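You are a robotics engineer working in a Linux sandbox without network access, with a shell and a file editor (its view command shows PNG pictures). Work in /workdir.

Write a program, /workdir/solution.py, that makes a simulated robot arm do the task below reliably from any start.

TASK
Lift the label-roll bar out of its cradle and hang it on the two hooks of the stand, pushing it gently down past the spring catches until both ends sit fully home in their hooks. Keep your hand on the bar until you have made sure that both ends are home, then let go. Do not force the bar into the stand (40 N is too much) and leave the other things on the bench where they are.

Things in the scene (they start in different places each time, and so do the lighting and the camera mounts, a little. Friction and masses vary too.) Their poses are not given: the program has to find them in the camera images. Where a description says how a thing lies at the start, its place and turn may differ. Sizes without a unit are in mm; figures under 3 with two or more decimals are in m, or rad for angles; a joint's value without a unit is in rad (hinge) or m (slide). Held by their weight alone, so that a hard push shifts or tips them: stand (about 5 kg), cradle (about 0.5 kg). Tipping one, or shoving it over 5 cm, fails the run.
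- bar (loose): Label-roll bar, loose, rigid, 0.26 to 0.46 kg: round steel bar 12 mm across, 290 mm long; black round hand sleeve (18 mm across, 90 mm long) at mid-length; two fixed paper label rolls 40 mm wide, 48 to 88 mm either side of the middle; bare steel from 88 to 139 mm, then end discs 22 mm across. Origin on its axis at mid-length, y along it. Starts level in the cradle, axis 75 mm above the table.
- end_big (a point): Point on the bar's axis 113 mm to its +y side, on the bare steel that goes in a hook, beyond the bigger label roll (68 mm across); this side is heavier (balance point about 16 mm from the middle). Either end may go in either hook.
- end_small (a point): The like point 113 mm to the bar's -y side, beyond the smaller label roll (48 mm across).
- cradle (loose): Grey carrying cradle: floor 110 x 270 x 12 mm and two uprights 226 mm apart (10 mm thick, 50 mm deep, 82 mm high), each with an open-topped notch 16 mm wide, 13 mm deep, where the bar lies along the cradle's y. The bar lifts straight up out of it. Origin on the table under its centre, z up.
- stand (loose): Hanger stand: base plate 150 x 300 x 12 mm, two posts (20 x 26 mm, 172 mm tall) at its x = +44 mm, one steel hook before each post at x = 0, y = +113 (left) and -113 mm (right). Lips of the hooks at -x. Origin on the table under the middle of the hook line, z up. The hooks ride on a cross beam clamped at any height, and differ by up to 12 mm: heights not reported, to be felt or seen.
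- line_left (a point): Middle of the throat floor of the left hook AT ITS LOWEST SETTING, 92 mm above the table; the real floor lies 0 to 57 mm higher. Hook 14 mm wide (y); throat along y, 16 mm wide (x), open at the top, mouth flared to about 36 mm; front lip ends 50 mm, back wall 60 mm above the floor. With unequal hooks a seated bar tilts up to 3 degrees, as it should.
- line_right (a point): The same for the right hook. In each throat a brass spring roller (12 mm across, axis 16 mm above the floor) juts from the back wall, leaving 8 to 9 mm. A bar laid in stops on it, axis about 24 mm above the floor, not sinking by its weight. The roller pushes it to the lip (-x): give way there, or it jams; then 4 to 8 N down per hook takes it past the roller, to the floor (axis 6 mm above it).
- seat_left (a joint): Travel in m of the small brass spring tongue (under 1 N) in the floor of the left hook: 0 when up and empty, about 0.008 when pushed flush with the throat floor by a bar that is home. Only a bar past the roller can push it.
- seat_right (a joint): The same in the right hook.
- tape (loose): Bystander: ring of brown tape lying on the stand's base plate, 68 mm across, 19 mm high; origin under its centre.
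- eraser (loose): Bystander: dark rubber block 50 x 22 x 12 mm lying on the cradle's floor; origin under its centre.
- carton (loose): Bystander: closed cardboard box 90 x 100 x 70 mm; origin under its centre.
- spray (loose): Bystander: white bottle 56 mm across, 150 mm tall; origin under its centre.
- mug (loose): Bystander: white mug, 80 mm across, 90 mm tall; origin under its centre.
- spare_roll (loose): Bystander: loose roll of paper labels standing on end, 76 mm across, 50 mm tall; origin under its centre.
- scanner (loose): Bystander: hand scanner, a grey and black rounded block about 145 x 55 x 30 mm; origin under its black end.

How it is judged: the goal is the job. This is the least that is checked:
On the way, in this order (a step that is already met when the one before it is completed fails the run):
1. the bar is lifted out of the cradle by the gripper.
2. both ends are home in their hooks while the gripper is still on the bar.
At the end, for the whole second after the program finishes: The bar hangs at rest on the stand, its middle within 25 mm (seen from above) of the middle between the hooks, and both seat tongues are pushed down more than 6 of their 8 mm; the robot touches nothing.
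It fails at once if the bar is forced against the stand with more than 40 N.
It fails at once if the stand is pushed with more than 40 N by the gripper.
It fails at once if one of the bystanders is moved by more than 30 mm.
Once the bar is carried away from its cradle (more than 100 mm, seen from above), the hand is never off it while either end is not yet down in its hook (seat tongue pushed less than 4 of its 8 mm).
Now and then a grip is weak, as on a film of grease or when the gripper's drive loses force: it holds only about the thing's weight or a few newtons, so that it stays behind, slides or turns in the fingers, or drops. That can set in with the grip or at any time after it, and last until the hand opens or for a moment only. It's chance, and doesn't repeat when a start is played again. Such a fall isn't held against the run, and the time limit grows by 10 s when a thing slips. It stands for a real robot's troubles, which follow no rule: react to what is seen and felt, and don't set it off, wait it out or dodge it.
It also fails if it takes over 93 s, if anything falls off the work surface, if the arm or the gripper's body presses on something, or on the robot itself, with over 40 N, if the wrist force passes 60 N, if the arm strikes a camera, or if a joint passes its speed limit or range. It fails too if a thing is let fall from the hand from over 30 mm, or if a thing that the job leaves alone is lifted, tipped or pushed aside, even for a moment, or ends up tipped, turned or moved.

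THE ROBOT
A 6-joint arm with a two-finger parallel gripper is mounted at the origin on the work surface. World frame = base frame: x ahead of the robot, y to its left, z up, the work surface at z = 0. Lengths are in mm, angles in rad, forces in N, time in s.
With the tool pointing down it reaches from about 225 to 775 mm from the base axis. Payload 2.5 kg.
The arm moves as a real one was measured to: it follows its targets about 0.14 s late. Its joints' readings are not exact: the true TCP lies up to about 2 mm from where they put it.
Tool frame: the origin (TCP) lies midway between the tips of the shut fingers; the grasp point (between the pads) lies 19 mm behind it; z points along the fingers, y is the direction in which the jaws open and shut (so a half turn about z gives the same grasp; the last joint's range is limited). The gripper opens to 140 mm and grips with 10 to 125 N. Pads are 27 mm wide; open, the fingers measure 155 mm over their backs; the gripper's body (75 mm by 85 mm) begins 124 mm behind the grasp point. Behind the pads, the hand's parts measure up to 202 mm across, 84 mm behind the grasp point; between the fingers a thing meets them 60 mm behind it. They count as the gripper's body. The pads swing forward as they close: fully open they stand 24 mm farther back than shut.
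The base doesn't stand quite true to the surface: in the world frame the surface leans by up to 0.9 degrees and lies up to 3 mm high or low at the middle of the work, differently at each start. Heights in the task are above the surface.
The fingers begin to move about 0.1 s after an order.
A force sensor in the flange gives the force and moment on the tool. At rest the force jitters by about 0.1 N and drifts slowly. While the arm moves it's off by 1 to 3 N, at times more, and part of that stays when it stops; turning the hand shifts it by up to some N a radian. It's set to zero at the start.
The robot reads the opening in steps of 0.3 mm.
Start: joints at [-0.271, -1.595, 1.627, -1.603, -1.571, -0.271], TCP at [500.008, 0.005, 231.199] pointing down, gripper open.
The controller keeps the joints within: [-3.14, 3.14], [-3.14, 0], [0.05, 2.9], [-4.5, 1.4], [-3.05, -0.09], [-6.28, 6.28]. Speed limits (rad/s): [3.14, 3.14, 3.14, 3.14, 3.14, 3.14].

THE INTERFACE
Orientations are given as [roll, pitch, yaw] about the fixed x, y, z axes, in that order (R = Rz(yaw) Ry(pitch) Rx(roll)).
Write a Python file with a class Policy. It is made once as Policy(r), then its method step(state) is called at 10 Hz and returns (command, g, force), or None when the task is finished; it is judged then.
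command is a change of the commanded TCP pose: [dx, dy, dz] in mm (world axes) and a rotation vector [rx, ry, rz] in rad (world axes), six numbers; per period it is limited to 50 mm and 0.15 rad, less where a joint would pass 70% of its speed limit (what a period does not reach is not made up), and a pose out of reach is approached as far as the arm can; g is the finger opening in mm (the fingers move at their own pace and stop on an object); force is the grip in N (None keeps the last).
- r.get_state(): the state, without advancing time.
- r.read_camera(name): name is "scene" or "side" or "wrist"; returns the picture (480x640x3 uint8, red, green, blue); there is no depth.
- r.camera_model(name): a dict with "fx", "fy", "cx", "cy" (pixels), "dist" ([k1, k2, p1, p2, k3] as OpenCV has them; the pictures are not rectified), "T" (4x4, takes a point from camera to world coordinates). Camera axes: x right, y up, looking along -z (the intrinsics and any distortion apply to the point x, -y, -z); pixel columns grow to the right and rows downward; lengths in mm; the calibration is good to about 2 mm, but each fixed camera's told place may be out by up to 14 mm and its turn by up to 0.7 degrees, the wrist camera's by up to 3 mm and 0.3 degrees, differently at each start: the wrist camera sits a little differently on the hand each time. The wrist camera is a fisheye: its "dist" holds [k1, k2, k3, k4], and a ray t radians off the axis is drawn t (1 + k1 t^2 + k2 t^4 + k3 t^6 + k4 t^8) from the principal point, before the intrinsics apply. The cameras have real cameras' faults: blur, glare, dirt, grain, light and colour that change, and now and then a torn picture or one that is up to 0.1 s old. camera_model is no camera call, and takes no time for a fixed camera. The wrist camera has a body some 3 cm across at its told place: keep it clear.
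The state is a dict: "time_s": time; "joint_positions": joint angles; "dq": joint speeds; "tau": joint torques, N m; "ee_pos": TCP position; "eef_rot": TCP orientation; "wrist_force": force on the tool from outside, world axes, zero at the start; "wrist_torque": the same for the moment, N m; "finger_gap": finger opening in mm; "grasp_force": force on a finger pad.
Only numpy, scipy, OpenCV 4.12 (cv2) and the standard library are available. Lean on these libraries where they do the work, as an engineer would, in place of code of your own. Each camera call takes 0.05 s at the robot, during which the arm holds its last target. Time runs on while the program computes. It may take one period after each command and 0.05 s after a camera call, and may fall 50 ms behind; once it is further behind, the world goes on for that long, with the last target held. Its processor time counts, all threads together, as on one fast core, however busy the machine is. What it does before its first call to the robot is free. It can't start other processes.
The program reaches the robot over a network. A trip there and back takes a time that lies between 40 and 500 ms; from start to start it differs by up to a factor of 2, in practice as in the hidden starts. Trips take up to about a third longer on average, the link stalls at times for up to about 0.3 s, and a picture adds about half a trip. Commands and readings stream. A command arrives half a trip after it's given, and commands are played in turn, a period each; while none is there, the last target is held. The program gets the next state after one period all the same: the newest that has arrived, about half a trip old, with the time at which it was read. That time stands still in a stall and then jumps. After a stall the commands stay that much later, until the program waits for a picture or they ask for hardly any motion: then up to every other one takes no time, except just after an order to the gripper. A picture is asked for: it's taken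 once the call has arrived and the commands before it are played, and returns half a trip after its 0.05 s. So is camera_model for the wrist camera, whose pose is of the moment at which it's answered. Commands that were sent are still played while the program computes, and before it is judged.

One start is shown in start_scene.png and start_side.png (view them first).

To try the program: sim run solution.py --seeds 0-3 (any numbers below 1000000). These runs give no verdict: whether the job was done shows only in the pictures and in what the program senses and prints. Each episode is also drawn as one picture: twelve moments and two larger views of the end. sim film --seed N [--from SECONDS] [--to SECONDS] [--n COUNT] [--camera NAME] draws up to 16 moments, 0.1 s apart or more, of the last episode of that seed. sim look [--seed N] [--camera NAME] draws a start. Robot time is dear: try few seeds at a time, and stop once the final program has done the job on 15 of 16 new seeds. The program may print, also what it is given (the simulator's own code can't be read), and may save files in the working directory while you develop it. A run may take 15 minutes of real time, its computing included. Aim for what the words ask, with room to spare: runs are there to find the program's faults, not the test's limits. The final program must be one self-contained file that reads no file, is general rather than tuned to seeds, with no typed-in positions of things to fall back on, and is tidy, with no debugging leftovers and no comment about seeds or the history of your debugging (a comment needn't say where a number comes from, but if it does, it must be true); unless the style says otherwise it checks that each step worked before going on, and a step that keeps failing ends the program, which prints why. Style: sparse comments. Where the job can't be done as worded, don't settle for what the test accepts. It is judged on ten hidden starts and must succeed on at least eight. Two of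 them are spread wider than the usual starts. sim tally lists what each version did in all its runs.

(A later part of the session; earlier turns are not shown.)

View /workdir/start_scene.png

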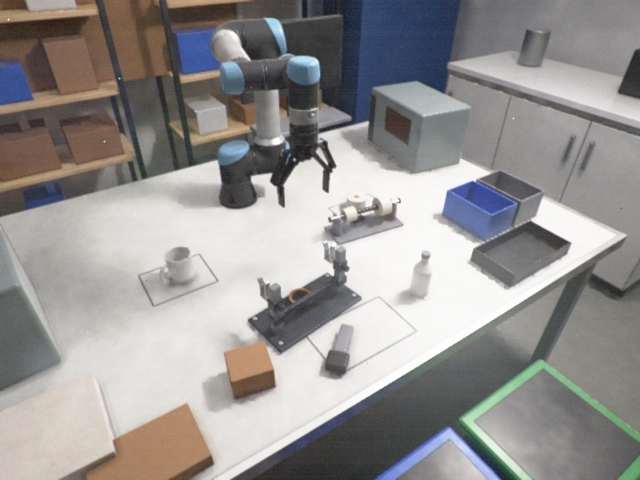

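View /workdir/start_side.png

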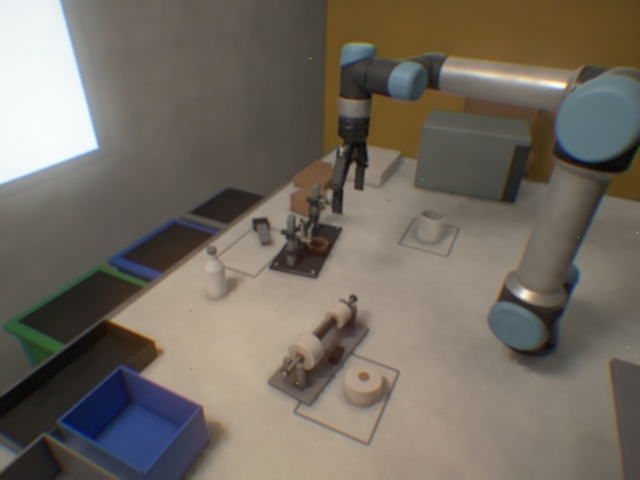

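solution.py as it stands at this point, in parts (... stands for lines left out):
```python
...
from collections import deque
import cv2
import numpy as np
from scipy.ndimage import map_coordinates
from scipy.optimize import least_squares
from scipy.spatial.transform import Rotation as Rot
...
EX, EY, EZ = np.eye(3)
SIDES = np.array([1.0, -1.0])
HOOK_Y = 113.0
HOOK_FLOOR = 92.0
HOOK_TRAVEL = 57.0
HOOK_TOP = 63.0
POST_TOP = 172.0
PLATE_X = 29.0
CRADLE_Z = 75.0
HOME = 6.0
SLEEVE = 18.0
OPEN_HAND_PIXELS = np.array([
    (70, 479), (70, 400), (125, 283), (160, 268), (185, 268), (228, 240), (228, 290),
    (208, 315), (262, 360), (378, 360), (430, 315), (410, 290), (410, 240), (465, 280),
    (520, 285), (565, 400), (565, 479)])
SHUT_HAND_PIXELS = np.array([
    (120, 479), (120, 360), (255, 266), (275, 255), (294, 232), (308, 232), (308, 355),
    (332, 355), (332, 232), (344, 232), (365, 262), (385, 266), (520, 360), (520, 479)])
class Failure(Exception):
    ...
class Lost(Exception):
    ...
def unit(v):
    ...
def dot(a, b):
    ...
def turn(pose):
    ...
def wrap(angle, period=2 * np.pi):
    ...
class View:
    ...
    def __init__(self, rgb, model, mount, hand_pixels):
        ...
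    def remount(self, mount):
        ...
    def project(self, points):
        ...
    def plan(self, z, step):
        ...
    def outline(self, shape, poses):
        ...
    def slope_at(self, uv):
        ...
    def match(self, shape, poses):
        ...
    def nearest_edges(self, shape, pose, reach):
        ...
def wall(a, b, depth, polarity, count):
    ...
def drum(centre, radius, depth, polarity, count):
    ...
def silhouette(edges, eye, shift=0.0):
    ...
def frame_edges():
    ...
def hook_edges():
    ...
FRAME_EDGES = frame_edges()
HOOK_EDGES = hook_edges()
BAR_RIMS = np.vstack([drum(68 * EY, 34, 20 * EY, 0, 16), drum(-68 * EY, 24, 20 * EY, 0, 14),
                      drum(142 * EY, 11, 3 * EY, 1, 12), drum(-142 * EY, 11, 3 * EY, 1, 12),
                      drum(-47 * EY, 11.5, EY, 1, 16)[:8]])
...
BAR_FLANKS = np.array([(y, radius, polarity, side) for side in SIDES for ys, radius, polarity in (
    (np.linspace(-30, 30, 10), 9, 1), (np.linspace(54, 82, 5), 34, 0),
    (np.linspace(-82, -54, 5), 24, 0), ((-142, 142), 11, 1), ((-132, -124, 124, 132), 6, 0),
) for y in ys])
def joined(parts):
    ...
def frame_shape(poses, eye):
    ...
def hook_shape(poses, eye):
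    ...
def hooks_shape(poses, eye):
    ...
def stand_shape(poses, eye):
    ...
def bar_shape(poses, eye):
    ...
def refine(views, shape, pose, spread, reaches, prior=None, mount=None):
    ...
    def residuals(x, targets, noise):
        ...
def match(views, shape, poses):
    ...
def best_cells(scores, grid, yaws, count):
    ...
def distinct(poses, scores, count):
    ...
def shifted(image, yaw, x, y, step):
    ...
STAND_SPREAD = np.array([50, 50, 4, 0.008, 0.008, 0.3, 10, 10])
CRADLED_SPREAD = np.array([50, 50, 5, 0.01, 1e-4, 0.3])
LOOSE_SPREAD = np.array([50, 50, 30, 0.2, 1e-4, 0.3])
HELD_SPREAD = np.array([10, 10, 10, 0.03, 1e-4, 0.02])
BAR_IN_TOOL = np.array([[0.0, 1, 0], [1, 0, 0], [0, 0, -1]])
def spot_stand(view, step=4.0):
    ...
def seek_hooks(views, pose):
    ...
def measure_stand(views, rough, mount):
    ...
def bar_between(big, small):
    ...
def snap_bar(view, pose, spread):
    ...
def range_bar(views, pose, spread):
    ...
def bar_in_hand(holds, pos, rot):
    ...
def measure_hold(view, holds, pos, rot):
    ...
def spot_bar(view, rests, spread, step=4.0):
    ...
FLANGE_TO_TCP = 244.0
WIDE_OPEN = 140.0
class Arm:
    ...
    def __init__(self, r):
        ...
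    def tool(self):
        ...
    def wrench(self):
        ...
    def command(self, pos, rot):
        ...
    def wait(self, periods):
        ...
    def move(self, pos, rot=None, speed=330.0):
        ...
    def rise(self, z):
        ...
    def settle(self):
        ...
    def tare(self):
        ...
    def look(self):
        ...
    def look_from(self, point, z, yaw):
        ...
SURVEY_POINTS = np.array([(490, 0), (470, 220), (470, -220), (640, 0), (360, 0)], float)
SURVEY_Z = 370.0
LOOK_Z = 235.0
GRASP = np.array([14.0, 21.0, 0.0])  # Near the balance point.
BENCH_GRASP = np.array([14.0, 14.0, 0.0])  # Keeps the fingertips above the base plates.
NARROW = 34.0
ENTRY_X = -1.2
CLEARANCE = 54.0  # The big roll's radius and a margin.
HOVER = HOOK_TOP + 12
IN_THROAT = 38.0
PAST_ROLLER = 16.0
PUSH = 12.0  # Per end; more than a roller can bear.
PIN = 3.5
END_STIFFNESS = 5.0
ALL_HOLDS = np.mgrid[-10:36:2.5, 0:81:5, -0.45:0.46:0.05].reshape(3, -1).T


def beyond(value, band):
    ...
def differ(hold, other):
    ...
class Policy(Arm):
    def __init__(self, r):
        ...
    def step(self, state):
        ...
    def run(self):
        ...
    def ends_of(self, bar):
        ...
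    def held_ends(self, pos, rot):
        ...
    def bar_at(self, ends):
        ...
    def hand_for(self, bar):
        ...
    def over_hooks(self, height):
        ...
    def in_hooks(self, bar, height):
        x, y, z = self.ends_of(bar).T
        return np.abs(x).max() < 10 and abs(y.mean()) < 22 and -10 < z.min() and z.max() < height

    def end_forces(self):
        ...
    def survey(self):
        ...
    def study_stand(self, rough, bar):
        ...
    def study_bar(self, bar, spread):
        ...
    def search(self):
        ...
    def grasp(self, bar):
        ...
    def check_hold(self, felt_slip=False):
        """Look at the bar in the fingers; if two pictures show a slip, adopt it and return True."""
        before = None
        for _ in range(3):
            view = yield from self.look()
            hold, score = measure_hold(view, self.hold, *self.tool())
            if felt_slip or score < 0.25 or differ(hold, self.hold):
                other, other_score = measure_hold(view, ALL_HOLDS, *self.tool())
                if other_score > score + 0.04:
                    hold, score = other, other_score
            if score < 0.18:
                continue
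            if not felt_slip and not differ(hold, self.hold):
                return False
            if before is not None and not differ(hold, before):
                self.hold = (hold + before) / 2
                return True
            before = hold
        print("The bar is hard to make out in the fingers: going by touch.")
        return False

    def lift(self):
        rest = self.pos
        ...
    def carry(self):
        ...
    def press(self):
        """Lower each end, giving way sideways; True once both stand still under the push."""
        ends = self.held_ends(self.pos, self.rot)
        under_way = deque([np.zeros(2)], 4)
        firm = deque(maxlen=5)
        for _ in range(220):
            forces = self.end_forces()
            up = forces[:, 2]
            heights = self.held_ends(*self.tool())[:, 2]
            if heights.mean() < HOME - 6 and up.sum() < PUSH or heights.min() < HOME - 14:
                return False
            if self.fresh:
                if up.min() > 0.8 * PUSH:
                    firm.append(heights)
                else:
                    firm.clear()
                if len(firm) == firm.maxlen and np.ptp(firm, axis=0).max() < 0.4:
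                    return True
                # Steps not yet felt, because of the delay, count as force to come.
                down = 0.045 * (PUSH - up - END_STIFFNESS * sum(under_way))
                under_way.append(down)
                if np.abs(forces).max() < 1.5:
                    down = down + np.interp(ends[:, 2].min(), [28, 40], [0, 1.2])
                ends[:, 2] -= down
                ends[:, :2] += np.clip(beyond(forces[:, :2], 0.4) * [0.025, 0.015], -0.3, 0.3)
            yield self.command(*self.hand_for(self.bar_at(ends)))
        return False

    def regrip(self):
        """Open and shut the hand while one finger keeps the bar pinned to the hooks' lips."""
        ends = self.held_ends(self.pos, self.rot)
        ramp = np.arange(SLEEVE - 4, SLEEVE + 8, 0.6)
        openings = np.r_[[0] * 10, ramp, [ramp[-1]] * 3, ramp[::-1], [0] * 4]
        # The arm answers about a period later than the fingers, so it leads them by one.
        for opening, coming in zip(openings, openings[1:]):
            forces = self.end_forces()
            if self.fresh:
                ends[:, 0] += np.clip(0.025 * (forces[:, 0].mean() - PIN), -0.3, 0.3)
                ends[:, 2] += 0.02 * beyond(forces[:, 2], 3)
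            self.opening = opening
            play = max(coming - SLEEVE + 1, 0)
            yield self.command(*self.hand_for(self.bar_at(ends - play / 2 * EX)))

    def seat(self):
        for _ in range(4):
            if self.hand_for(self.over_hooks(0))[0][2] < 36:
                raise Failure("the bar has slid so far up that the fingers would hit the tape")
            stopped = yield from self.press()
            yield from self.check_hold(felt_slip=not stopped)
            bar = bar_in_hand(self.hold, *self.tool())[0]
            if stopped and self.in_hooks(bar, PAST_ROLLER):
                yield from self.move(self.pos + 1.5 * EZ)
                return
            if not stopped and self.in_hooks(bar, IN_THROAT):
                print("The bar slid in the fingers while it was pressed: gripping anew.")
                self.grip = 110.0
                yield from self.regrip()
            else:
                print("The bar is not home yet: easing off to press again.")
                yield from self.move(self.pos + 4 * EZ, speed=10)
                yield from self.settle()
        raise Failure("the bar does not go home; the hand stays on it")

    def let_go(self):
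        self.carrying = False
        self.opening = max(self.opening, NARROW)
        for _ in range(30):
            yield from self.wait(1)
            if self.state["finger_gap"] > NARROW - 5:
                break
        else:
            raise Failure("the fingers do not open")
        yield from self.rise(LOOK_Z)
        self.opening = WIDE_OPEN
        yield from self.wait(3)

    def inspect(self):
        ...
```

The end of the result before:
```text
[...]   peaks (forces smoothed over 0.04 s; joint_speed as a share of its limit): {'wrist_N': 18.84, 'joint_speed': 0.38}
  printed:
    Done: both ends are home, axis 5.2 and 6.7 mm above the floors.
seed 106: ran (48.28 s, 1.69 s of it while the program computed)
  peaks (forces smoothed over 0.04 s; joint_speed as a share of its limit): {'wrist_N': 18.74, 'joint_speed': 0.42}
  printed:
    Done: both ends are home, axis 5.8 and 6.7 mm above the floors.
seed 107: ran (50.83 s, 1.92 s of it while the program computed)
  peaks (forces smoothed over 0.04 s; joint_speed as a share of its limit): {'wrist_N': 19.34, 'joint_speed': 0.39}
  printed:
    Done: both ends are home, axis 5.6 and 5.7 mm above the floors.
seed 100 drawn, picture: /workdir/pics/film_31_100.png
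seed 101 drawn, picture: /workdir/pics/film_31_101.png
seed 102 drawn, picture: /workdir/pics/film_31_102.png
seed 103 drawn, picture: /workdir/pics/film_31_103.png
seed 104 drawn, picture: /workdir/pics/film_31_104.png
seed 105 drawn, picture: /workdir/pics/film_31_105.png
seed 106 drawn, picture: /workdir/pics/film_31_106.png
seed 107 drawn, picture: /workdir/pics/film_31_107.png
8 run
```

```bash
cd /workdir; sim film --seed 103 --from 22 --to 74 --n 16 --camera wrist; sim film --seed 103 --from 22 --to 74 --n 16 --camera side; cp $(ls -t pics/*|sed -n 2p) m.png; cp $(ls -t pics/*|sed -n 1p) m2.png
```

View /workdir/m.png

View /workdir/pics/film_31_103.png

```text
picture: /workdir/pics/part_0_103.png
picture: /workdir/pics/part_1_103.png
```

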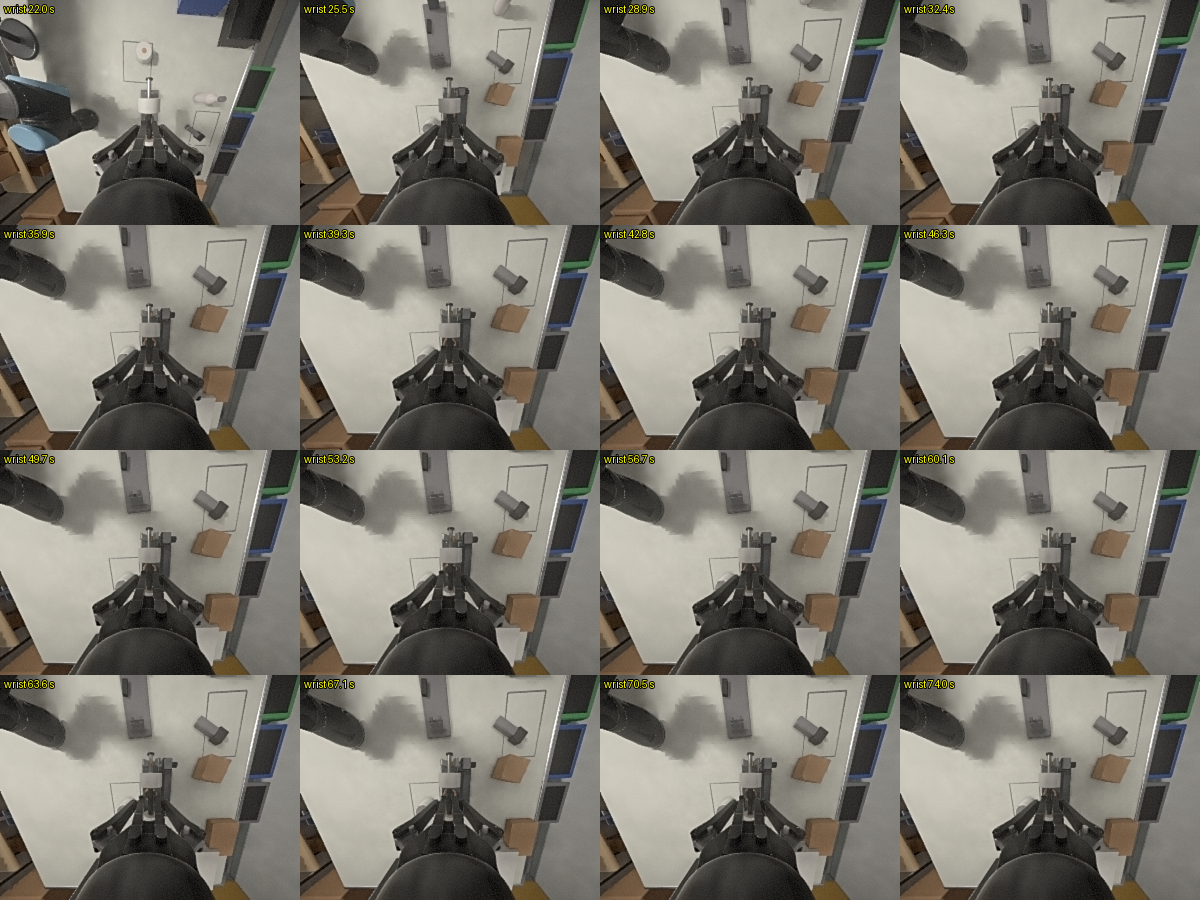

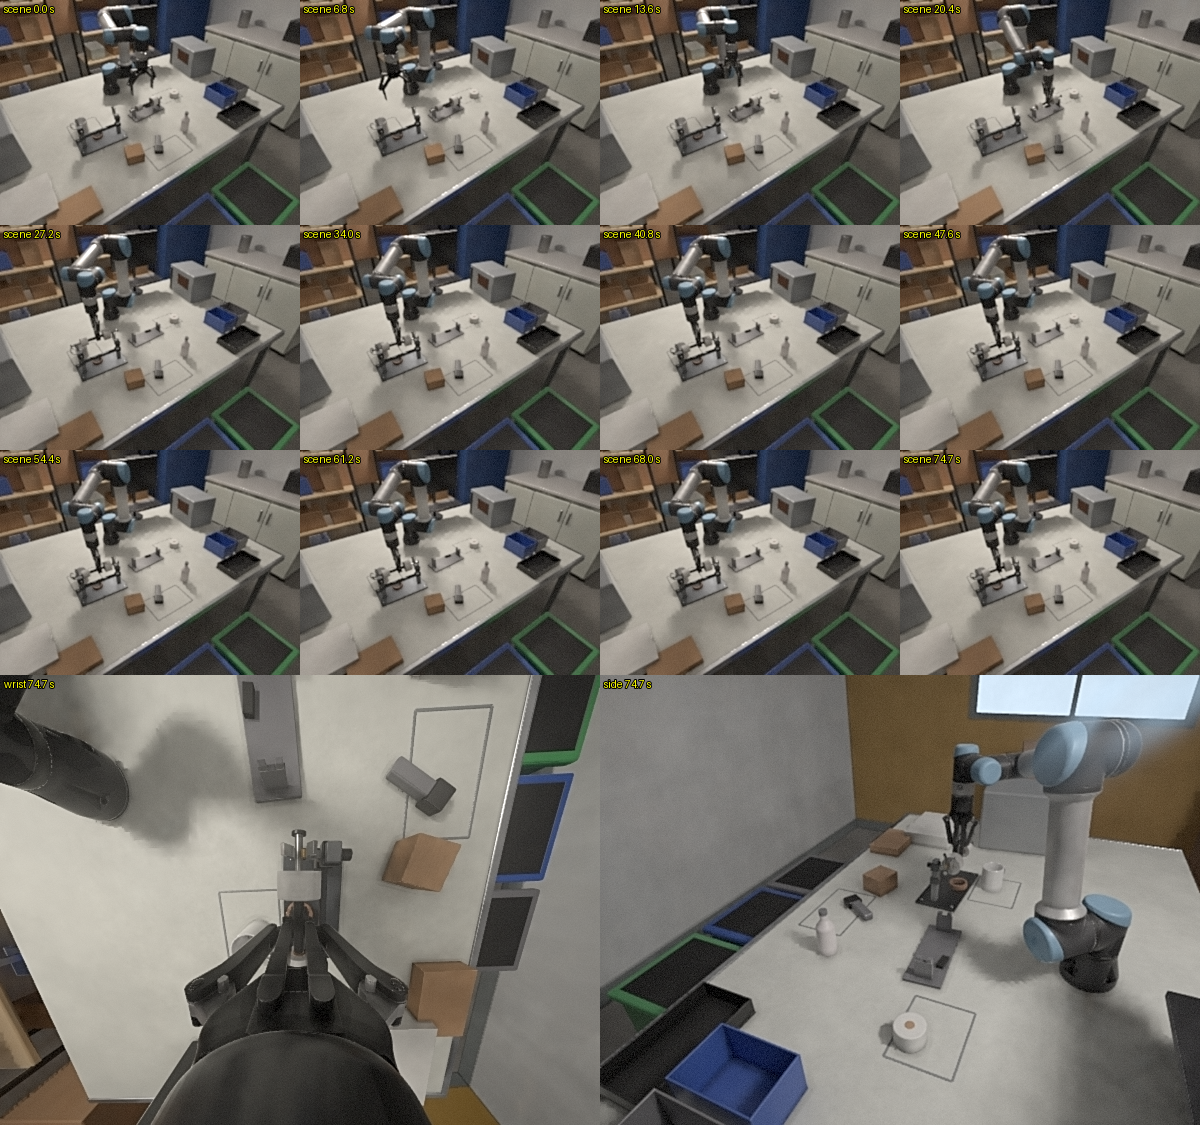

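```bash
cd /workdir; sim film --seed 103 --from 36 --to 74 --n 4 --camera scene; cp $(ls -t pics/*|sed -n 1p) m2.png; sim film --seed 103 --from 34 --to 64 --n 16 --camera scene; cp $(ls -t pics/*|sed -n 1p) m3.png; cat solution.py dbg.py > dev.py; sim run dev.py --seeds 103; awk 'NR%5==0' $(ls -t data/l_*|head -1)
```

View /workdir/m2.png

```text
picture: /workdir/pics/part_2_103.png
picture: /workdir/pics/part_3_103.png
seed 103: ran (47.93 s, 1.88 s of it while the program computed)
  peaks (forces smoothed over 0.04 s; joint_speed as a share of its limit): {'wrist_N': 20.68, 'joint_speed': 0.45}
  printed:
    key 72427
    1.6 spot_stand [ 465.004 -308.506   -8.66     0.004   -0.002   -0.049] 0.74
    1.6 spot_bar [418.461  86.143  70.6    -0.001   0.      0.058] 0.65
    10.2 measure_stand [ 470.363 -307.064   -4.686    0.005   -0.008   -0.044  138.863  137.806] 0.66 [-1.678 -1.72  -1.601 -0.     0.002 -0.007]
    13.6 snap_bar [420.863  87.01   71.643   0.001   0.      0.064] 0.67
    15.1 snap_bar [420.517  86.832  71.893   0.003   0.      0.065] 0.66
    15.1 range_bar [420.687  86.891  72.44    0.006   0.      0.064] 0.66
    19.5 measure_hold [14.803 19.658 -0.011] 0.29
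    20.9 measure_hold [14.643 19.796 -0.008] 0.29
    24.5 measure_hold [14.897 18.351 -0.006] 0.33
    40.7 press True [  -2.   112.6    7.3   -2.7 -113.4    6.3]
    41.0 measure_hold [14.7   17.13  -0.006] 0.32
    44.4 snap_bar [ 467.447 -307.819  140.543    0.001    0.      -0.044] 0.62 [  -1.8  112.9    5.9   -1.8 -113.1    7.9]
    46.0 snap_bar [ 467.286 -307.547  139.615    0.004    0.      -0.043] 0.52 [  -2.1  113.2    5.3   -1.8 -112.8    6.7]
    46.0 range_bar [ 467.424 -307.705  140.06     0.005   -0.      -0.043] 0.52 [  -1.9  113.     5.9   -1.7 -113.     7. ]
    Done: both ends are home, axis 5.9 and 7.0 mm above the floors.
seed 103 drawn, picture: /workdir/pics/film_32_103.png
1 run
26.67 cmd  68.7  68.7  -1.2  -1.2 is  74.0  73.9  -1.3  -1.3 F  -0.2  -0.1   0.4   0.4  -0.6   0.7 g   0.0  14.1  78.0
27.21 cmd  61.2  61.3  -1.2  -1.2 is  66.0  65.9  -1.3  -1.3 F   0.0   0.0  -0.1  -0.1   0.1  -0.1 g   0.0  14.1  78.0
27.71 cmd  53.8  53.9  -1.2  -1.2 is  58.5  58.5  -1.3  -1.3 F   0.1  -0.0  -0.1  -0.1  -0.1  -0.5 g   0.0  14.1  78.0
28.18 cmd  46.4  46.4  -1.2  -1.2 is  51.7  51.6  -1.3  -1.3 F   0.3   0.1  -0.1  -0.1  -0.0  -0.3 g   0.0  14.1  78.0
28.68 cmd  39.0  39.0  -1.2  -1.2 is  44.1  44.1  -1.3  -1.3 F   0.2  -0.0  -0.1  -0.1   0.2  -0.1 g   0.0  14.1  78.0
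29.21 cmd  33.3  33.3  -1.2  -1.2 is  36.6  36.5  -1.3  -1.3 F  -0.0   0.0  -0.0  -0.0   0.3   0.0 g   0.0  14.1  78.0
29.66 cmd  30.0  30.0  -1.2  -1.2 is  32.2  32.1  -1.3  -1.3 F   0.1   0.0  -0.0  -0.0  -0.1  -0.1 g   0.0  14.1  78.0
30.21 cmd  28.0  28.0  -1.2  -1.2 is  29.0  28.9  -1.3  -1.3 F  -0.1  -0.0   0.1   0.1  -0.4  -0.1 g   0.0  14.1  78.0
30.67 cmd  26.6  26.6  -1.2  -1.2 is  27.4  27.4  -1.3  -1.4 F   0.2  -0.3   0.0   0.0  -0.0   0.2 g   0.0  14.1  78.1
31.18 cmd  25.2  25.3  -1.2  -1.3 is  26.1  26.1  -1.5  -1.6 F  -1.0  -2.1   0.4   0.4   2.0   1.6 g   0.0  14.1  78.5
31.70 cmd  24.3  24.3  -1.5  -1.6 is  24.9  25.0  -2.1  -2.3 F  -4.9  -5.2   1.4   1.4   5.4   3.9 g   0.0  14.1  79.1
32.20 cmd  23.5  23.3  -2.0  -2.2 is  24.2  24.1  -2.3  -2.6 F  -3.9  -3.8   0.9   0.9   5.3   3.5 g   0.0  14.1  79.1
32.67 cmd  22.7  22.3  -2.4  -2.6 is  23.5  23.3  -2.5  -2.7 F  -2.3  -2.9   0.5   0.5   5.4   3.3 g   0.0  14.1  79.1
33.20 cmd  21.9  21.2  -2.5  -2.8 is  22.7  22.3  -2.6  -2.8 F  -1.3  -1.9   0.3   0.3   4.9   3.2 g   0.0  14.1  79.0
33.70 cmd  21.0  20.2  -2.6  -3.0 is  21.9  21.3  -2.6  -2.9 F  -0.6  -1.3   0.0   0.0   4.4   2.7 g   0.0  14.1  78.9
34.21 cmd  20.1  19.1  -2.6  -3.0 is  20.9  20.2  -2.6  -3.0 F  -0.2  -0.9  -0.3  -0.3   4.2   2.1 g   0.0  14.1  78.8
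34.70 cmd  19.1  17.9  -2.6  -3.1 is  19.9  18.9  -2.6  -3.1 F   0.1  -0.4  -0.4  -0.4   3.5   2.0 g   0.0  14.1  78.7
35.21 cmd  18.0  16.7  -2.6  -3.1 is  18.8  17.6  -2.6  -3.1 F   0.4  -0.2  -0.6  -0.6   2.6   1.2 g   0.0  14.1  78.6
35.67 cmd  16.9  15.4  -2.6  -3.1 is  17.8  16.4  -2.6  -3.1 F   0.4  -0.4  -0.7  -0.7   2.0   1.0 g   0.0  14.1  78.5
36.18 cmd  15.6  14.0  -2.6  -3.1 is  16.5  14.9  -2.6  -3.1 F   0.6  -0.0  -1.1  -1.1   1.5  -0.2 g   0.0  14.1  78.4
36.70 cmd  14.3  12.5  -2.6  -3.1 is  15.0  13.3  -2.6  -3.1 F   0.8   0.3  -1.0  -1.0   0.6  -1.2 g   0.0  14.1  78.2
37.21 cmd  12.9  11.0  -2.5  -3.1 is  13.7  11.7  -2.6  -3.1 F   0.6   0.3  -0.6  -0.6   0.4  -0.3 g   0.0  14.1  78.2
37.71 cmd  11.4   9.6  -2.5  -3.1 is  12.3  10.3  -2.5  -3.1 F   0.8   0.3  -0.3  -0.3  -0.8   0.3 g   0.0  14.1  78.2
38.20 cmd   9.8   8.2  -2.4  -3.1 is  10.7   8.8  -2.5  -3.1 F   0.6   0.3  -0.1  -0.1  -2.1   0.9 g   0.0  14.1  78.2
38.71 cmd   8.2   6.9  -2.4  -3.1 is   9.4   7.8  -2.5  -3.1 F   0.6   0.3  -0.0  -0.0  -0.1   0.6 g   0.0  14.1  78.3
39.21 cmd   6.9   5.7  -2.4  -3.1 is   8.2   6.9  -2.4  -3.0 F   0.3  -0.1   0.4   0.4   0.8   2.2 g   0.0  14.1  78.6
39.70 cmd   5.9   4.8  -2.4  -3.1 is   7.4   6.5  -2.2  -2.8 F  -0.8  -1.0   1.1   1.1   7.2   6.0 g   0.0  14.1  79.6
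40.19 cmd   5.9   4.4  -2.5  -3.2 is   7.1   6.4  -2.0  -2.6 F  -1.8  -1.7   1.9   1.9  12.9   9.5 g   0.0  14.1  80.6
40.71 cmd   6.0   4.1  -2.7  -3.3 is   7.3   6.3  -2.0  -2.7 F  -1.5  -1.4   1.5   1.5  12.3   9.8 g   0.0  14.1  80.6
```

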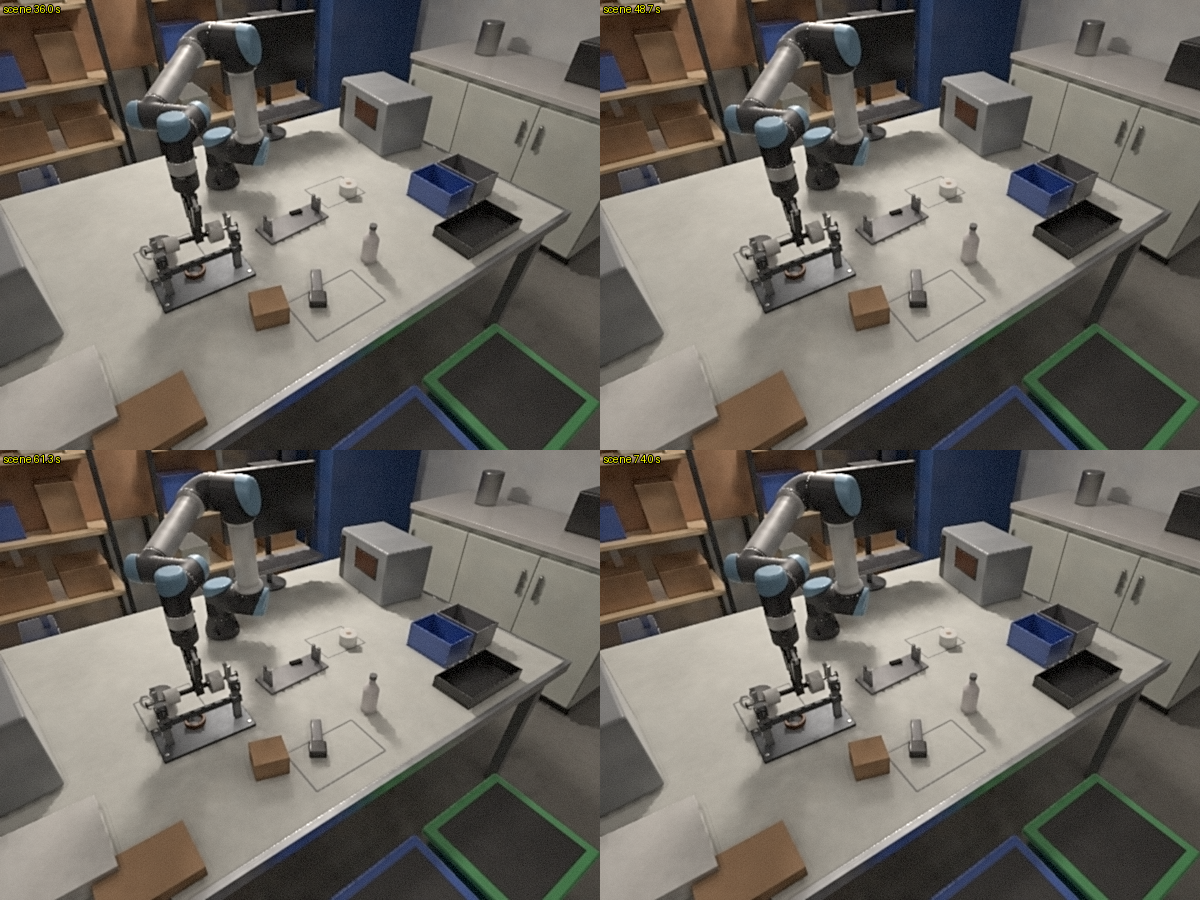

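```bash
cd /workdir; python3 - <<'E'
s=open('c.py').read()
s=s.replace('''        under_way = deque([np''','''        # From a roller to the floor is 18 mm; a hand that goes much farther is sliding on the bar.
        lowest = np.minimum(ends[:, 2], ON_ROLLER) - ON_ROLLER
        under_way = deque([np''')
s=s.replace("            if heights.mean() < HOME - 6 and up.sum() < PUSH or heights.min() < HOME - 14:\n","            spare = heights - lowest\n            if spare.mean() < (0 if up.sum() < PUSH else -3) or spare.min() < -12:\n")
s=s.replace("if up.min() > 0.8 * PUSH:","if up.min() > 0.8 * PUSH and np.abs(forces[:, 0]).max() < 3.5:")
s=s.replace("PAST_ROLLER =","ON_ROLLER = 24.0\nPAST_ROLLER =")
s=s.replace("SLEEVE - 4, SLEEVE + 8, 0.6","SLEEVE - 3, SLEEVE + 13, 0.8")
s=s.replace("if other_score > score + 0.04:","if other_score > score + (0 if felt_slip else 0.04):")
a=s.index("    def seat");b=s.index("    def let_go")
s=s[:a]+'''    def seat(self):
        """Press until touch and sight agree that the bar is home, or one says so twice running."""
        felt_before = seen_before = False
        for _ in range(4):
            stopped = yield from self.press()
            remeasured = yield from self.check_hold(felt_slip=not stopped)
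            bar = bar_in_hand(self.hold, *self.tool())[0]
            felt = stopped and self.in_hooks(bar, IN_THROAT)
            seen = (stopped or remeasured) and self.in_hooks(bar, PAST_ROLLER)
            if felt and (seen or felt_before) or seen and seen_before:
                yield from self.move(self.pos + 1.5 * EZ)
                return
            felt_before, seen_before = felt, seen
            if stopped or not self.in_hooks(bar, IN_THROAT):
                print("The bar is not sure to be home: easing off to press again.")
                yield from self.move(self.pos + 4 * EZ, speed=10)
                yield from self.settle()
            else:
                print("The bar slid in the fingers while it was pressed: gripping anew.")
                self.grip = 120.0
                yield from self.regrip()
        raise Failure("the bar does not go home; the hand stays on it")

'''+s[b:]
s=s.replace('''                return False
            if self.fresh:
                if up''','''                return False
            if self.pos[2] < self.stand[2] + ABOVE_TAPE:
                return False
            if self.fresh:
                if up''')
s=s.replace("PUSH = 12.0","ABOVE_TAPE = 35.0\nPUSH = 12.0").replace("-10 < z.min()","-20 < z.min()")
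open('c.py','w').write(s)
E
cat > f_press.py <<'E'
_s2=Policy.step;_F=[0]
def _s3(self,state):
    if not _F[0] and self.carrying and self.in_hooks(bar_in_hand(self.hold,*self.tool())[0],27):
        _F[0]=1;self.opening=17.2;print('inject')
    if 16<self.opening<18.6 and self.grip<100 and _F[0]<30:
        _F[0]+=1
        if _F[0]>4: self.opening+=0.004*(state['grasp_force']-WEAK)
    return _s2(self,state)
Policy.step=_s3
E
cat v.py c.py > solution.py; for p in "30 3.5" "31 6"; do set -- $p; (cat solution.py dbg.py f_press.py; echo WEAK=$2) > dev.py; sim run dev.py --seeds $1 | grep -v snap; awk 'NR%10==0 && NR>40' $(ls -t data/l_*|head -1); done
```

```text
seed 30: ran (61.73 s, 2.52 s of it while the program computed)
  peaks (forces smoothed over 0.04 s; joint_speed as a share of its limit): {'wrist_N': 21.04, 'joint_speed': 0.39}
  printed:
    key 72811
    1.6 spot_stand [479.135 213.781  -4.634   0.009  -0.005  -0.241] 0.77
    1.6 spot_bar [ 616.383 -100.247   71.775    0.012    0.      -0.158] 0.62
    10.1 measure_stand [477.196 211.75   -4.831   0.     -0.009  -0.231 140.987 140.944] 0.68 [-1.138 -1.587 -1.607 -0.002  0.006 -0.007]
    14.9 range_bar [ 617.077 -101.481   74.479    0.007   -0.      -0.154] 0.58
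    19.4 measure_hold [15.415 19.056 -0.011] 0.29
    20.9 measure_hold [15.381 18.366 -0.007] 0.28
    24.5 measure_hold [15.366 18.25  -0.005] 0.31
    inject
    45.5 press False [  -1.5  113.2    1.5   -2.5 -112.8   -1.7]
    45.8 measure_hold [14.045 24.839 -0.012] 0.30
    45.8 measure_hold [13.873 26.334 -0.018] 0.30
    46.8 measure_hold [14.082 24.556 -0.011] 0.29
    46.8 measure_hold [13.879 26.421 -0.018] 0.30
    The bar slid in the fingers while it was pressed: gripping anew.
    54.3 press True [  -1.8  113.8    6.7   -2.9 -112.2    6.1]
    54.6 measure_hold [13.994 25.281 -0.017] 0.28
    59.8 range_bar [473.929 213.6   142.062   0.003  -0.     -0.23 ] 0.47 [  -2.4  114.1    6.3   -2.1 -111.9    5.6]
    Done: both ends are home, axis 6.3 and 5.6 mm above the floors.
seed 30 drawn, picture: /workdir/pics/film_33_30.png
1 run
31.12 cmd  26.6  26.2  -1.5  -1.9 is  27.4  27.0  -1.7  -2.0 F  -1.2  -2.8  -0.1  -0.1   3.0   3.9 g   0.0  13.1  85.0
32.08 cmd  24.3  24.2  -1.5  -2.3 is  25.3  25.1  -1.7  -2.4 F  -0.6  -0.9   0.2   0.2   1.6   2.1 g  17.6  17.3  10.3
33.12 cmd  21.6  21.5  -1.5  -2.3 is  22.4  22.3  -1.6  -2.4 F   1.0   0.5   0.1   0.1   0.2   0.1 g  17.7  17.7   3.7
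34.11 cmd  18.9  18.7  -1.4  -2.3 is  19.8  19.7  -1.5  -2.4 F   0.1  -0.3   0.0   0.0   1.6   2.2 g  17.7  17.7   3.8
35.09 cmd  17.2  16.9  -1.5  -2.4 is  18.3  18.1  -1.4  -2.3 F  -0.8  -1.0  -0.2  -0.2   5.3   4.1 g  17.7  17.7   4.3
36.08 cmd  15.7  15.1  -1.6  -2.6 is  16.8  16.2  -1.5  -2.4 F  -0.8  -0.9  -0.3  -0.3   5.5   4.0 g  17.7  17.7   4.3
37.12 cmd  14.2  13.3  -1.7  -2.7 is  15.3  14.4  -1.5  -2.5 F  -0.7  -0.7  -0.3  -0.3   5.7   4.5 g  17.7  17.7   4.4
38.10 cmd  12.7  11.5  -1.8  -2.7 is  13.9  12.7  -1.6  -2.5 F  -0.5  -0.5  -0.3  -0.3   6.1   4.8 g  17.7  17.7   4.5
39.10 cmd  11.3   9.8  -1.8  -2.8 is  12.4  10.9  -1.6  -2.5 F  -0.1  -0.3  -0.3  -0.3   5.7   3.7 g  17.7  17.7   4.5
40.10 cmd   9.7   7.8  -1.8  -2.8 is  10.7   9.0  -1.6  -2.6 F   0.5   0.4   0.3   0.3   3.2   1.1 g  17.7  17.7   4.2
41.08 cmd   7.2   4.9  -1.6  -2.7 is   8.3   6.1  -1.5  -2.6 F   1.4   1.0  -0.0  -0.0   0.7   0.6 g  17.7  17.7   3.9
42.11 cmd   4.8   2.6  -1.4  -2.6 is   6.2   3.8  -1.2  -2.3 F  -1.0  -0.7  -0.5  -0.5   5.9   5.2 g  17.7  17.7   4.5
43.10 cmd   3.4   0.9  -1.6  -2.6 is   4.7   2.1  -1.3  -2.4 F  -0.9  -0.7   0.1   0.1   5.9   5.2 g  17.7  17.7   4.6
44.09 cmd   2.1  -0.7  -1.6  -2.7 is   3.4   0.5  -1.4  -2.4 F  -0.7  -0.7   0.1   0.1   6.2   5.3 g  17.7  17.7   4.7
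45.12 cmd   0.7  -2.2  -1.7  -2.8 is   2.0  -1.1  -1.4  -2.5 F  -0.7  -0.7   0.1   0.1   6.5   5.4 g  17.7  17.7   4.9
48.14 cmd   5.7   5.4  -2.2  -3.2 is   6.6   6.1  -1.2  -2.2 F   0.1   0.2   0.3   0.3   7.6   6.9 g   0.0  13.1 117.3
49.15 cmd   6.1   5.7  -3.7  -4.7 is   6.5   6.0  -1.8  -2.8 F   3.9   2.6   0.9   0.9   1.7   1.5 g  18.2  16.0  38.8
50.10 cmd   6.1   5.7  -7.6  -8.6 is   6.6   6.1  -4.9  -6.0 F   4.8   3.8   0.1   0.1   1.7   1.0 g  26.2  22.9   4.1
51.15 cmd   6.1   5.7  -8.4  -9.4 is   6.5   6.0  -8.4  -9.5 F   3.7   3.0   0.0   0.0   1.4   1.4 g  29.4  30.1   3.0
52.15 cmd   6.1   5.7  -4.5  -5.5 is   6.5   6.1  -5.2  -6.3 F   3.4   2.6  -0.2  -0.2   1.7   1.7 g  21.4  23.9   2.8
53.13 cmd   6.1   5.7  -2.8  -3.8 is   6.6   6.1  -2.0  -3.1 F   2.4   1.8  -0.4  -0.4   2.6   3.3 g   0.0  16.7  24.4
54.14 cmd   4.9   4.7  -2.7  -3.8 is   6.7   6.1  -1.8  -3.0 F  -1.4  -1.2  -1.4  -1.4  11.0  11.9 g   0.0  13.1 119.0
seed 31: ran (78.14 s, 2.67 s of it while the program computed)
  peaks (forces smoothed over 0.04 s; joint_speed as a share of its limit): {'wrist_N': 16.77, 'joint_speed': 0.44}
  printed:
    key 72345
    1.6 spot_stand [ 422.662 -275.042   -5.346    0.006   -0.004    0.063] 0.70
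    1.6 spot_bar [525.912 128.644  74.072   0.005   0.     -0.139] 0.71
    10.4 measure_stand [ 425.661 -271.715   -3.056    0.009   -0.017    0.073  115.213  109.823] 0.64 [-2.161  1.428 -0.455  0.001 -0.002 -0.009]
    15.6 range_bar [523.338 131.977  76.839   0.016   0.     -0.13 ] 0.64
    20.1 measure_hold [14.535 20.366 -0.008] 0.29
    21.6 measure_hold [14.555 20.089 -0.007] 0.31
    25.4 measure_hold [14.661 19.367 -0.004] 0.31
    inject
    49.1 press False [  -2.6  112.5    0.    -2.9 -113.4   -3.4]
    49.4 measure_hold [14.371 24.981  0.012] 0.31
    49.4 measure_hold [14.625 22.35   0.023] 0.31
    50.4 measure_hold [14.36  25.066  0.013] 0.31
    50.4 measure_hold [14.663 22.011  0.024] 0.31
    The bar slid in the fingers while it was pressed: gripping anew.
    69.4 press False [  -3.1  112.3  -18.9   -4.  -113.   -31. ]
    69.7 measure_hold [12.505 26.721  0.026] 0.13
    69.7 measure_hold [13.514 42.555  0.041] 0.27
    70.8 measure_hold [12.508 26.394  0.026] 0.13
    70.8 measure_hold [13.499 43.905  0.033] 0.29
    76.2 range_bar [ 421.397 -273.659  115.953    0.036    0.       0.077] 0.52 [  -2.7  112.5    6.8   -2.  -113.5    6.3]
    Done: both ends are home, axis 6.8 and 6.3 mm above the floors.
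seed 31 drawn, picture: /workdir/pics/film_34_31.png
1 run
31.99 cmd  25.2  25.4  -1.2  -1.3 is  26.2  26.2  -1.6  -1.7 F  -1.6  -2.1   0.5   0.5   2.4   2.2 g  17.2  14.1  78.8
32.98 cmd  23.5  23.3  -2.0  -2.0 is  24.1  24.1  -2.3  -2.3 F  -3.7  -3.4   0.4   0.4   5.4   2.9 g  17.6  17.7   5.5
34.02 cmd  21.6  21.1  -2.5  -2.4 is  22.4  22.0  -2.6  -2.5 F  -0.9  -1.1   0.4   0.4   3.1   2.9 g  17.6  17.7   5.2
34.98 cmd  19.2  18.8  -2.5  -2.5 is  20.2  19.7  -2.6  -2.6 F   0.3  -0.2  -0.1  -0.1   0.5   1.5 g  17.6  17.7   4.9
36.00 cmd  16.3  16.1  -2.5  -2.5 is  17.3  16.9  -2.6  -2.6 F   0.8   0.1   0.0   0.0   0.1   0.2 g  17.6  17.7   4.8
37.01 cmd  14.0  13.5  -2.4  -2.5 is  15.0  14.8  -2.4  -2.5 F  -0.7  -1.2   1.2   1.2   7.5   3.6 g  17.6  17.7   5.6
38.02 cmd  12.4  11.5  -2.4  -2.6 is  13.3  12.5  -2.4  -2.6 F   0.2  -0.2   0.1   0.1   3.6   2.7 g  17.6  17.7   5.3
39.02 cmd   9.9   9.0  -2.4  -2.6 is  10.7   9.7  -2.5  -2.7 F   0.7   0.1   0.1   0.1   0.5   0.5 g  17.6  17.7   4.6
40.01 cmd   7.4   6.4  -2.4  -2.6 is   8.3   7.5  -2.4  -2.6 F  -0.1  -0.4   0.5   0.5   4.2   2.9 g  17.6  17.7   5.0
41.00 cmd   6.5   5.0  -2.4  -2.6 is   7.4   6.4  -2.2  -2.4 F  -0.7  -0.8   0.1   0.1   7.9   5.9 g  17.6  17.7   5.5
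42.01 cmd   5.6   3.7  -2.5  -2.7 is   6.5   5.2  -2.3  -2.5 F  -0.5  -0.6   0.0   0.0   8.0   6.3 g  17.6  17.7   5.6
43.01 cmd   4.6   2.4  -2.6  -2.8 is   5.6   3.9  -2.3  -2.5 F  -0.6  -0.5  -0.2  -0.2   8.5   6.2 g  17.6  17.7   5.7
44.00 cmd   3.7   1.1  -2.6  -2.8 is   4.6   2.6  -2.4  -2.6 F  -0.7  -0.6  -0.1  -0.1   8.2   6.3 g  17.6  17.7   5.9
45.01 cmd   2.8  -0.2  -2.7  -2.9 is   3.7   1.3  -2.4  -2.7 F  -0.7  -0.8  -0.1  -0.1   8.4   6.8 g  17.6  17.7   6.0
46.01 cmd   1.9  -1.3  -2.7  -3.0 is   2.8   0.1  -2.5  -2.7 F  -0.6  -0.6   0.1   0.1   7.8   7.2 g  17.6  17.7   6.1
46.99 cmd   0.9  -2.5  -2.8  -3.0 is   1.9  -1.0  -2.5  -2.8 F  -0.6  -0.7   0.1   0.1   8.2   7.0 g  17.6  17.7   6.2
48.02 cmd   0.0  -3.6  -2.8  -3.1 is   1.0  -2.2  -2.6  -2.9 F  -0.7  -0.9   0.0   0.0   8.2   7.1 g  17.6  17.7   6.4
49.01 cmd  -0.9  -4.8  -2.9  -3.2 is   0.1  -3.3  -2.6  -2.9 F  -0.5  -0.9   0.0   0.0   8.5   7.2 g  17.6  17.7   6.5
51.89 cmd   4.3  -6.0  -3.6  -4.0 is   4.5  -5.3  -2.7  -3.2 F   3.1   0.8  -0.9  -0.9   4.4   5.8 g   0.0  13.4 117.2
52.91 cmd   4.3  -5.8  -6.2  -6.7 is   4.5  -5.6  -3.6  -4.0 F   4.2   3.0  -0.4  -0.4   1.9   1.8 g  21.4  18.3   3.5
53.91 cmd   4.3  -5.8 -10.2 -10.7 is   4.5  -5.5  -7.5  -7.9 F   3.6   2.6  -0.2  -0.2   1.6   1.8 g  29.4  26.2   2.9
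54.88 cmd   4.3  -5.8  -8.0  -8.4 is   4.5  -5.6  -9.4  -9.8 F   2.7   1.8   0.0   0.0   2.2   1.8 g  26.2  30.1   2.3
55.90 cmd   4.3  -5.8  -4.0  -4.4 is   4.5  -5.5  -5.4  -5.8 F   4.8   3.4   0.2   0.2   2.7   2.0 g  18.2  21.9   3.9
56.89 cmd   3.6  -6.7  -3.6  -4.2 is   4.8  -5.1  -3.2  -3.6 F   2.4   0.9   0.8   0.8   6.6   4.7 g   0.0  13.4 117.5
57.91 cmd   2.2  -8.4  -3.3  -4.1 is   3.4  -7.2  -3.1  -3.7 F   1.5   0.8   0.1   0.1   3.4   3.4 g   0.0  16.7  28.0
58.89 cmd   0.2 -10.5  -3.1  -4.0 is   1.3  -9.3  -2.9  -3.8 F   0.8   0.4  -0.1  -0.1   4.1   3.0 g   0.0  16.7  28.0
59.89 cmd  -1.7 -12.5  -3.1  -4.0 is  -0.7 -11.4  -2.9  -3.9 F   0.4   0.2  -0.1  -0.1   3.9   3.2 g   0.0  16.7  28.0
60.90 cmd  -3.5 -14.6  -3.1  -4.0 is  -2.6 -13.5  -3.0  -3.9 F   0.1  -0.2  -0.2  -0.2   4.2   3.0 g   0.0  17.0  28.0
61.91 cmd  -5.4 -16.7  -3.1  -4.0 is  -4.5 -15.6  -3.0  -3.9 F  -0.1  -0.3   0.1   0.1   3.8   3.5 g   0.0  17.0  28.0
62.88 cmd  -7.4 -18.8  -3.1  -4.0 is  -6.4 -17.7  -3.0  -4.0 F  -0.2  -0.2  -0.1  -0.1   4.0   3.2 g   0.0  17.0  28.0
63.77 cmd  -9.3 -20.8  -3.1  -4.0 is  -8.1 -19.5  -3.0  -4.0 F  -0.5  -0.4  -0.1  -0.1   3.8   3.2 g   0.0  17.0  28.0
64.89 cmd -11.1 -22.7  -3.1  -4.0 is -10.1 -21.6  -3.1  -4.0 F  -0.3  -0.4  -0.1  -0.1   3.8   3.1 g   0.0  17.0  28.0
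65.92 cmd -13.0 -24.8  -3.1  -4.0 is -12.1 -23.8  -3.1  -4.0 F  -0.4  -0.3   0.0   0.0   3.7   3.4 g   0.0  17.0  28.0
66.91 cmd -15.0 -26.9  -3.1  -4.0 is -14.1 -25.8  -3.1  -4.0 F  -0.5  -0.5  -0.1  -0.1   3.7   3.2 g   0.0  17.0  28.0
67.91 cmd -16.9 -29.0  -3.1  -4.0 is -16.0 -27.9  -3.1  -4.0 F  -0.5  -0.2  -0.0  -0.0   3.8   3.4 g   0.0  17.0  28.0
68.91 cmd -18.8 -31.0  -3.1  -4.0 is -18.0 -30.0  -3.1  -4.0 F  -0.6  -0.6  -0.1  -0.1   3.7   3.1 g   0.0  17.3  28.0
```

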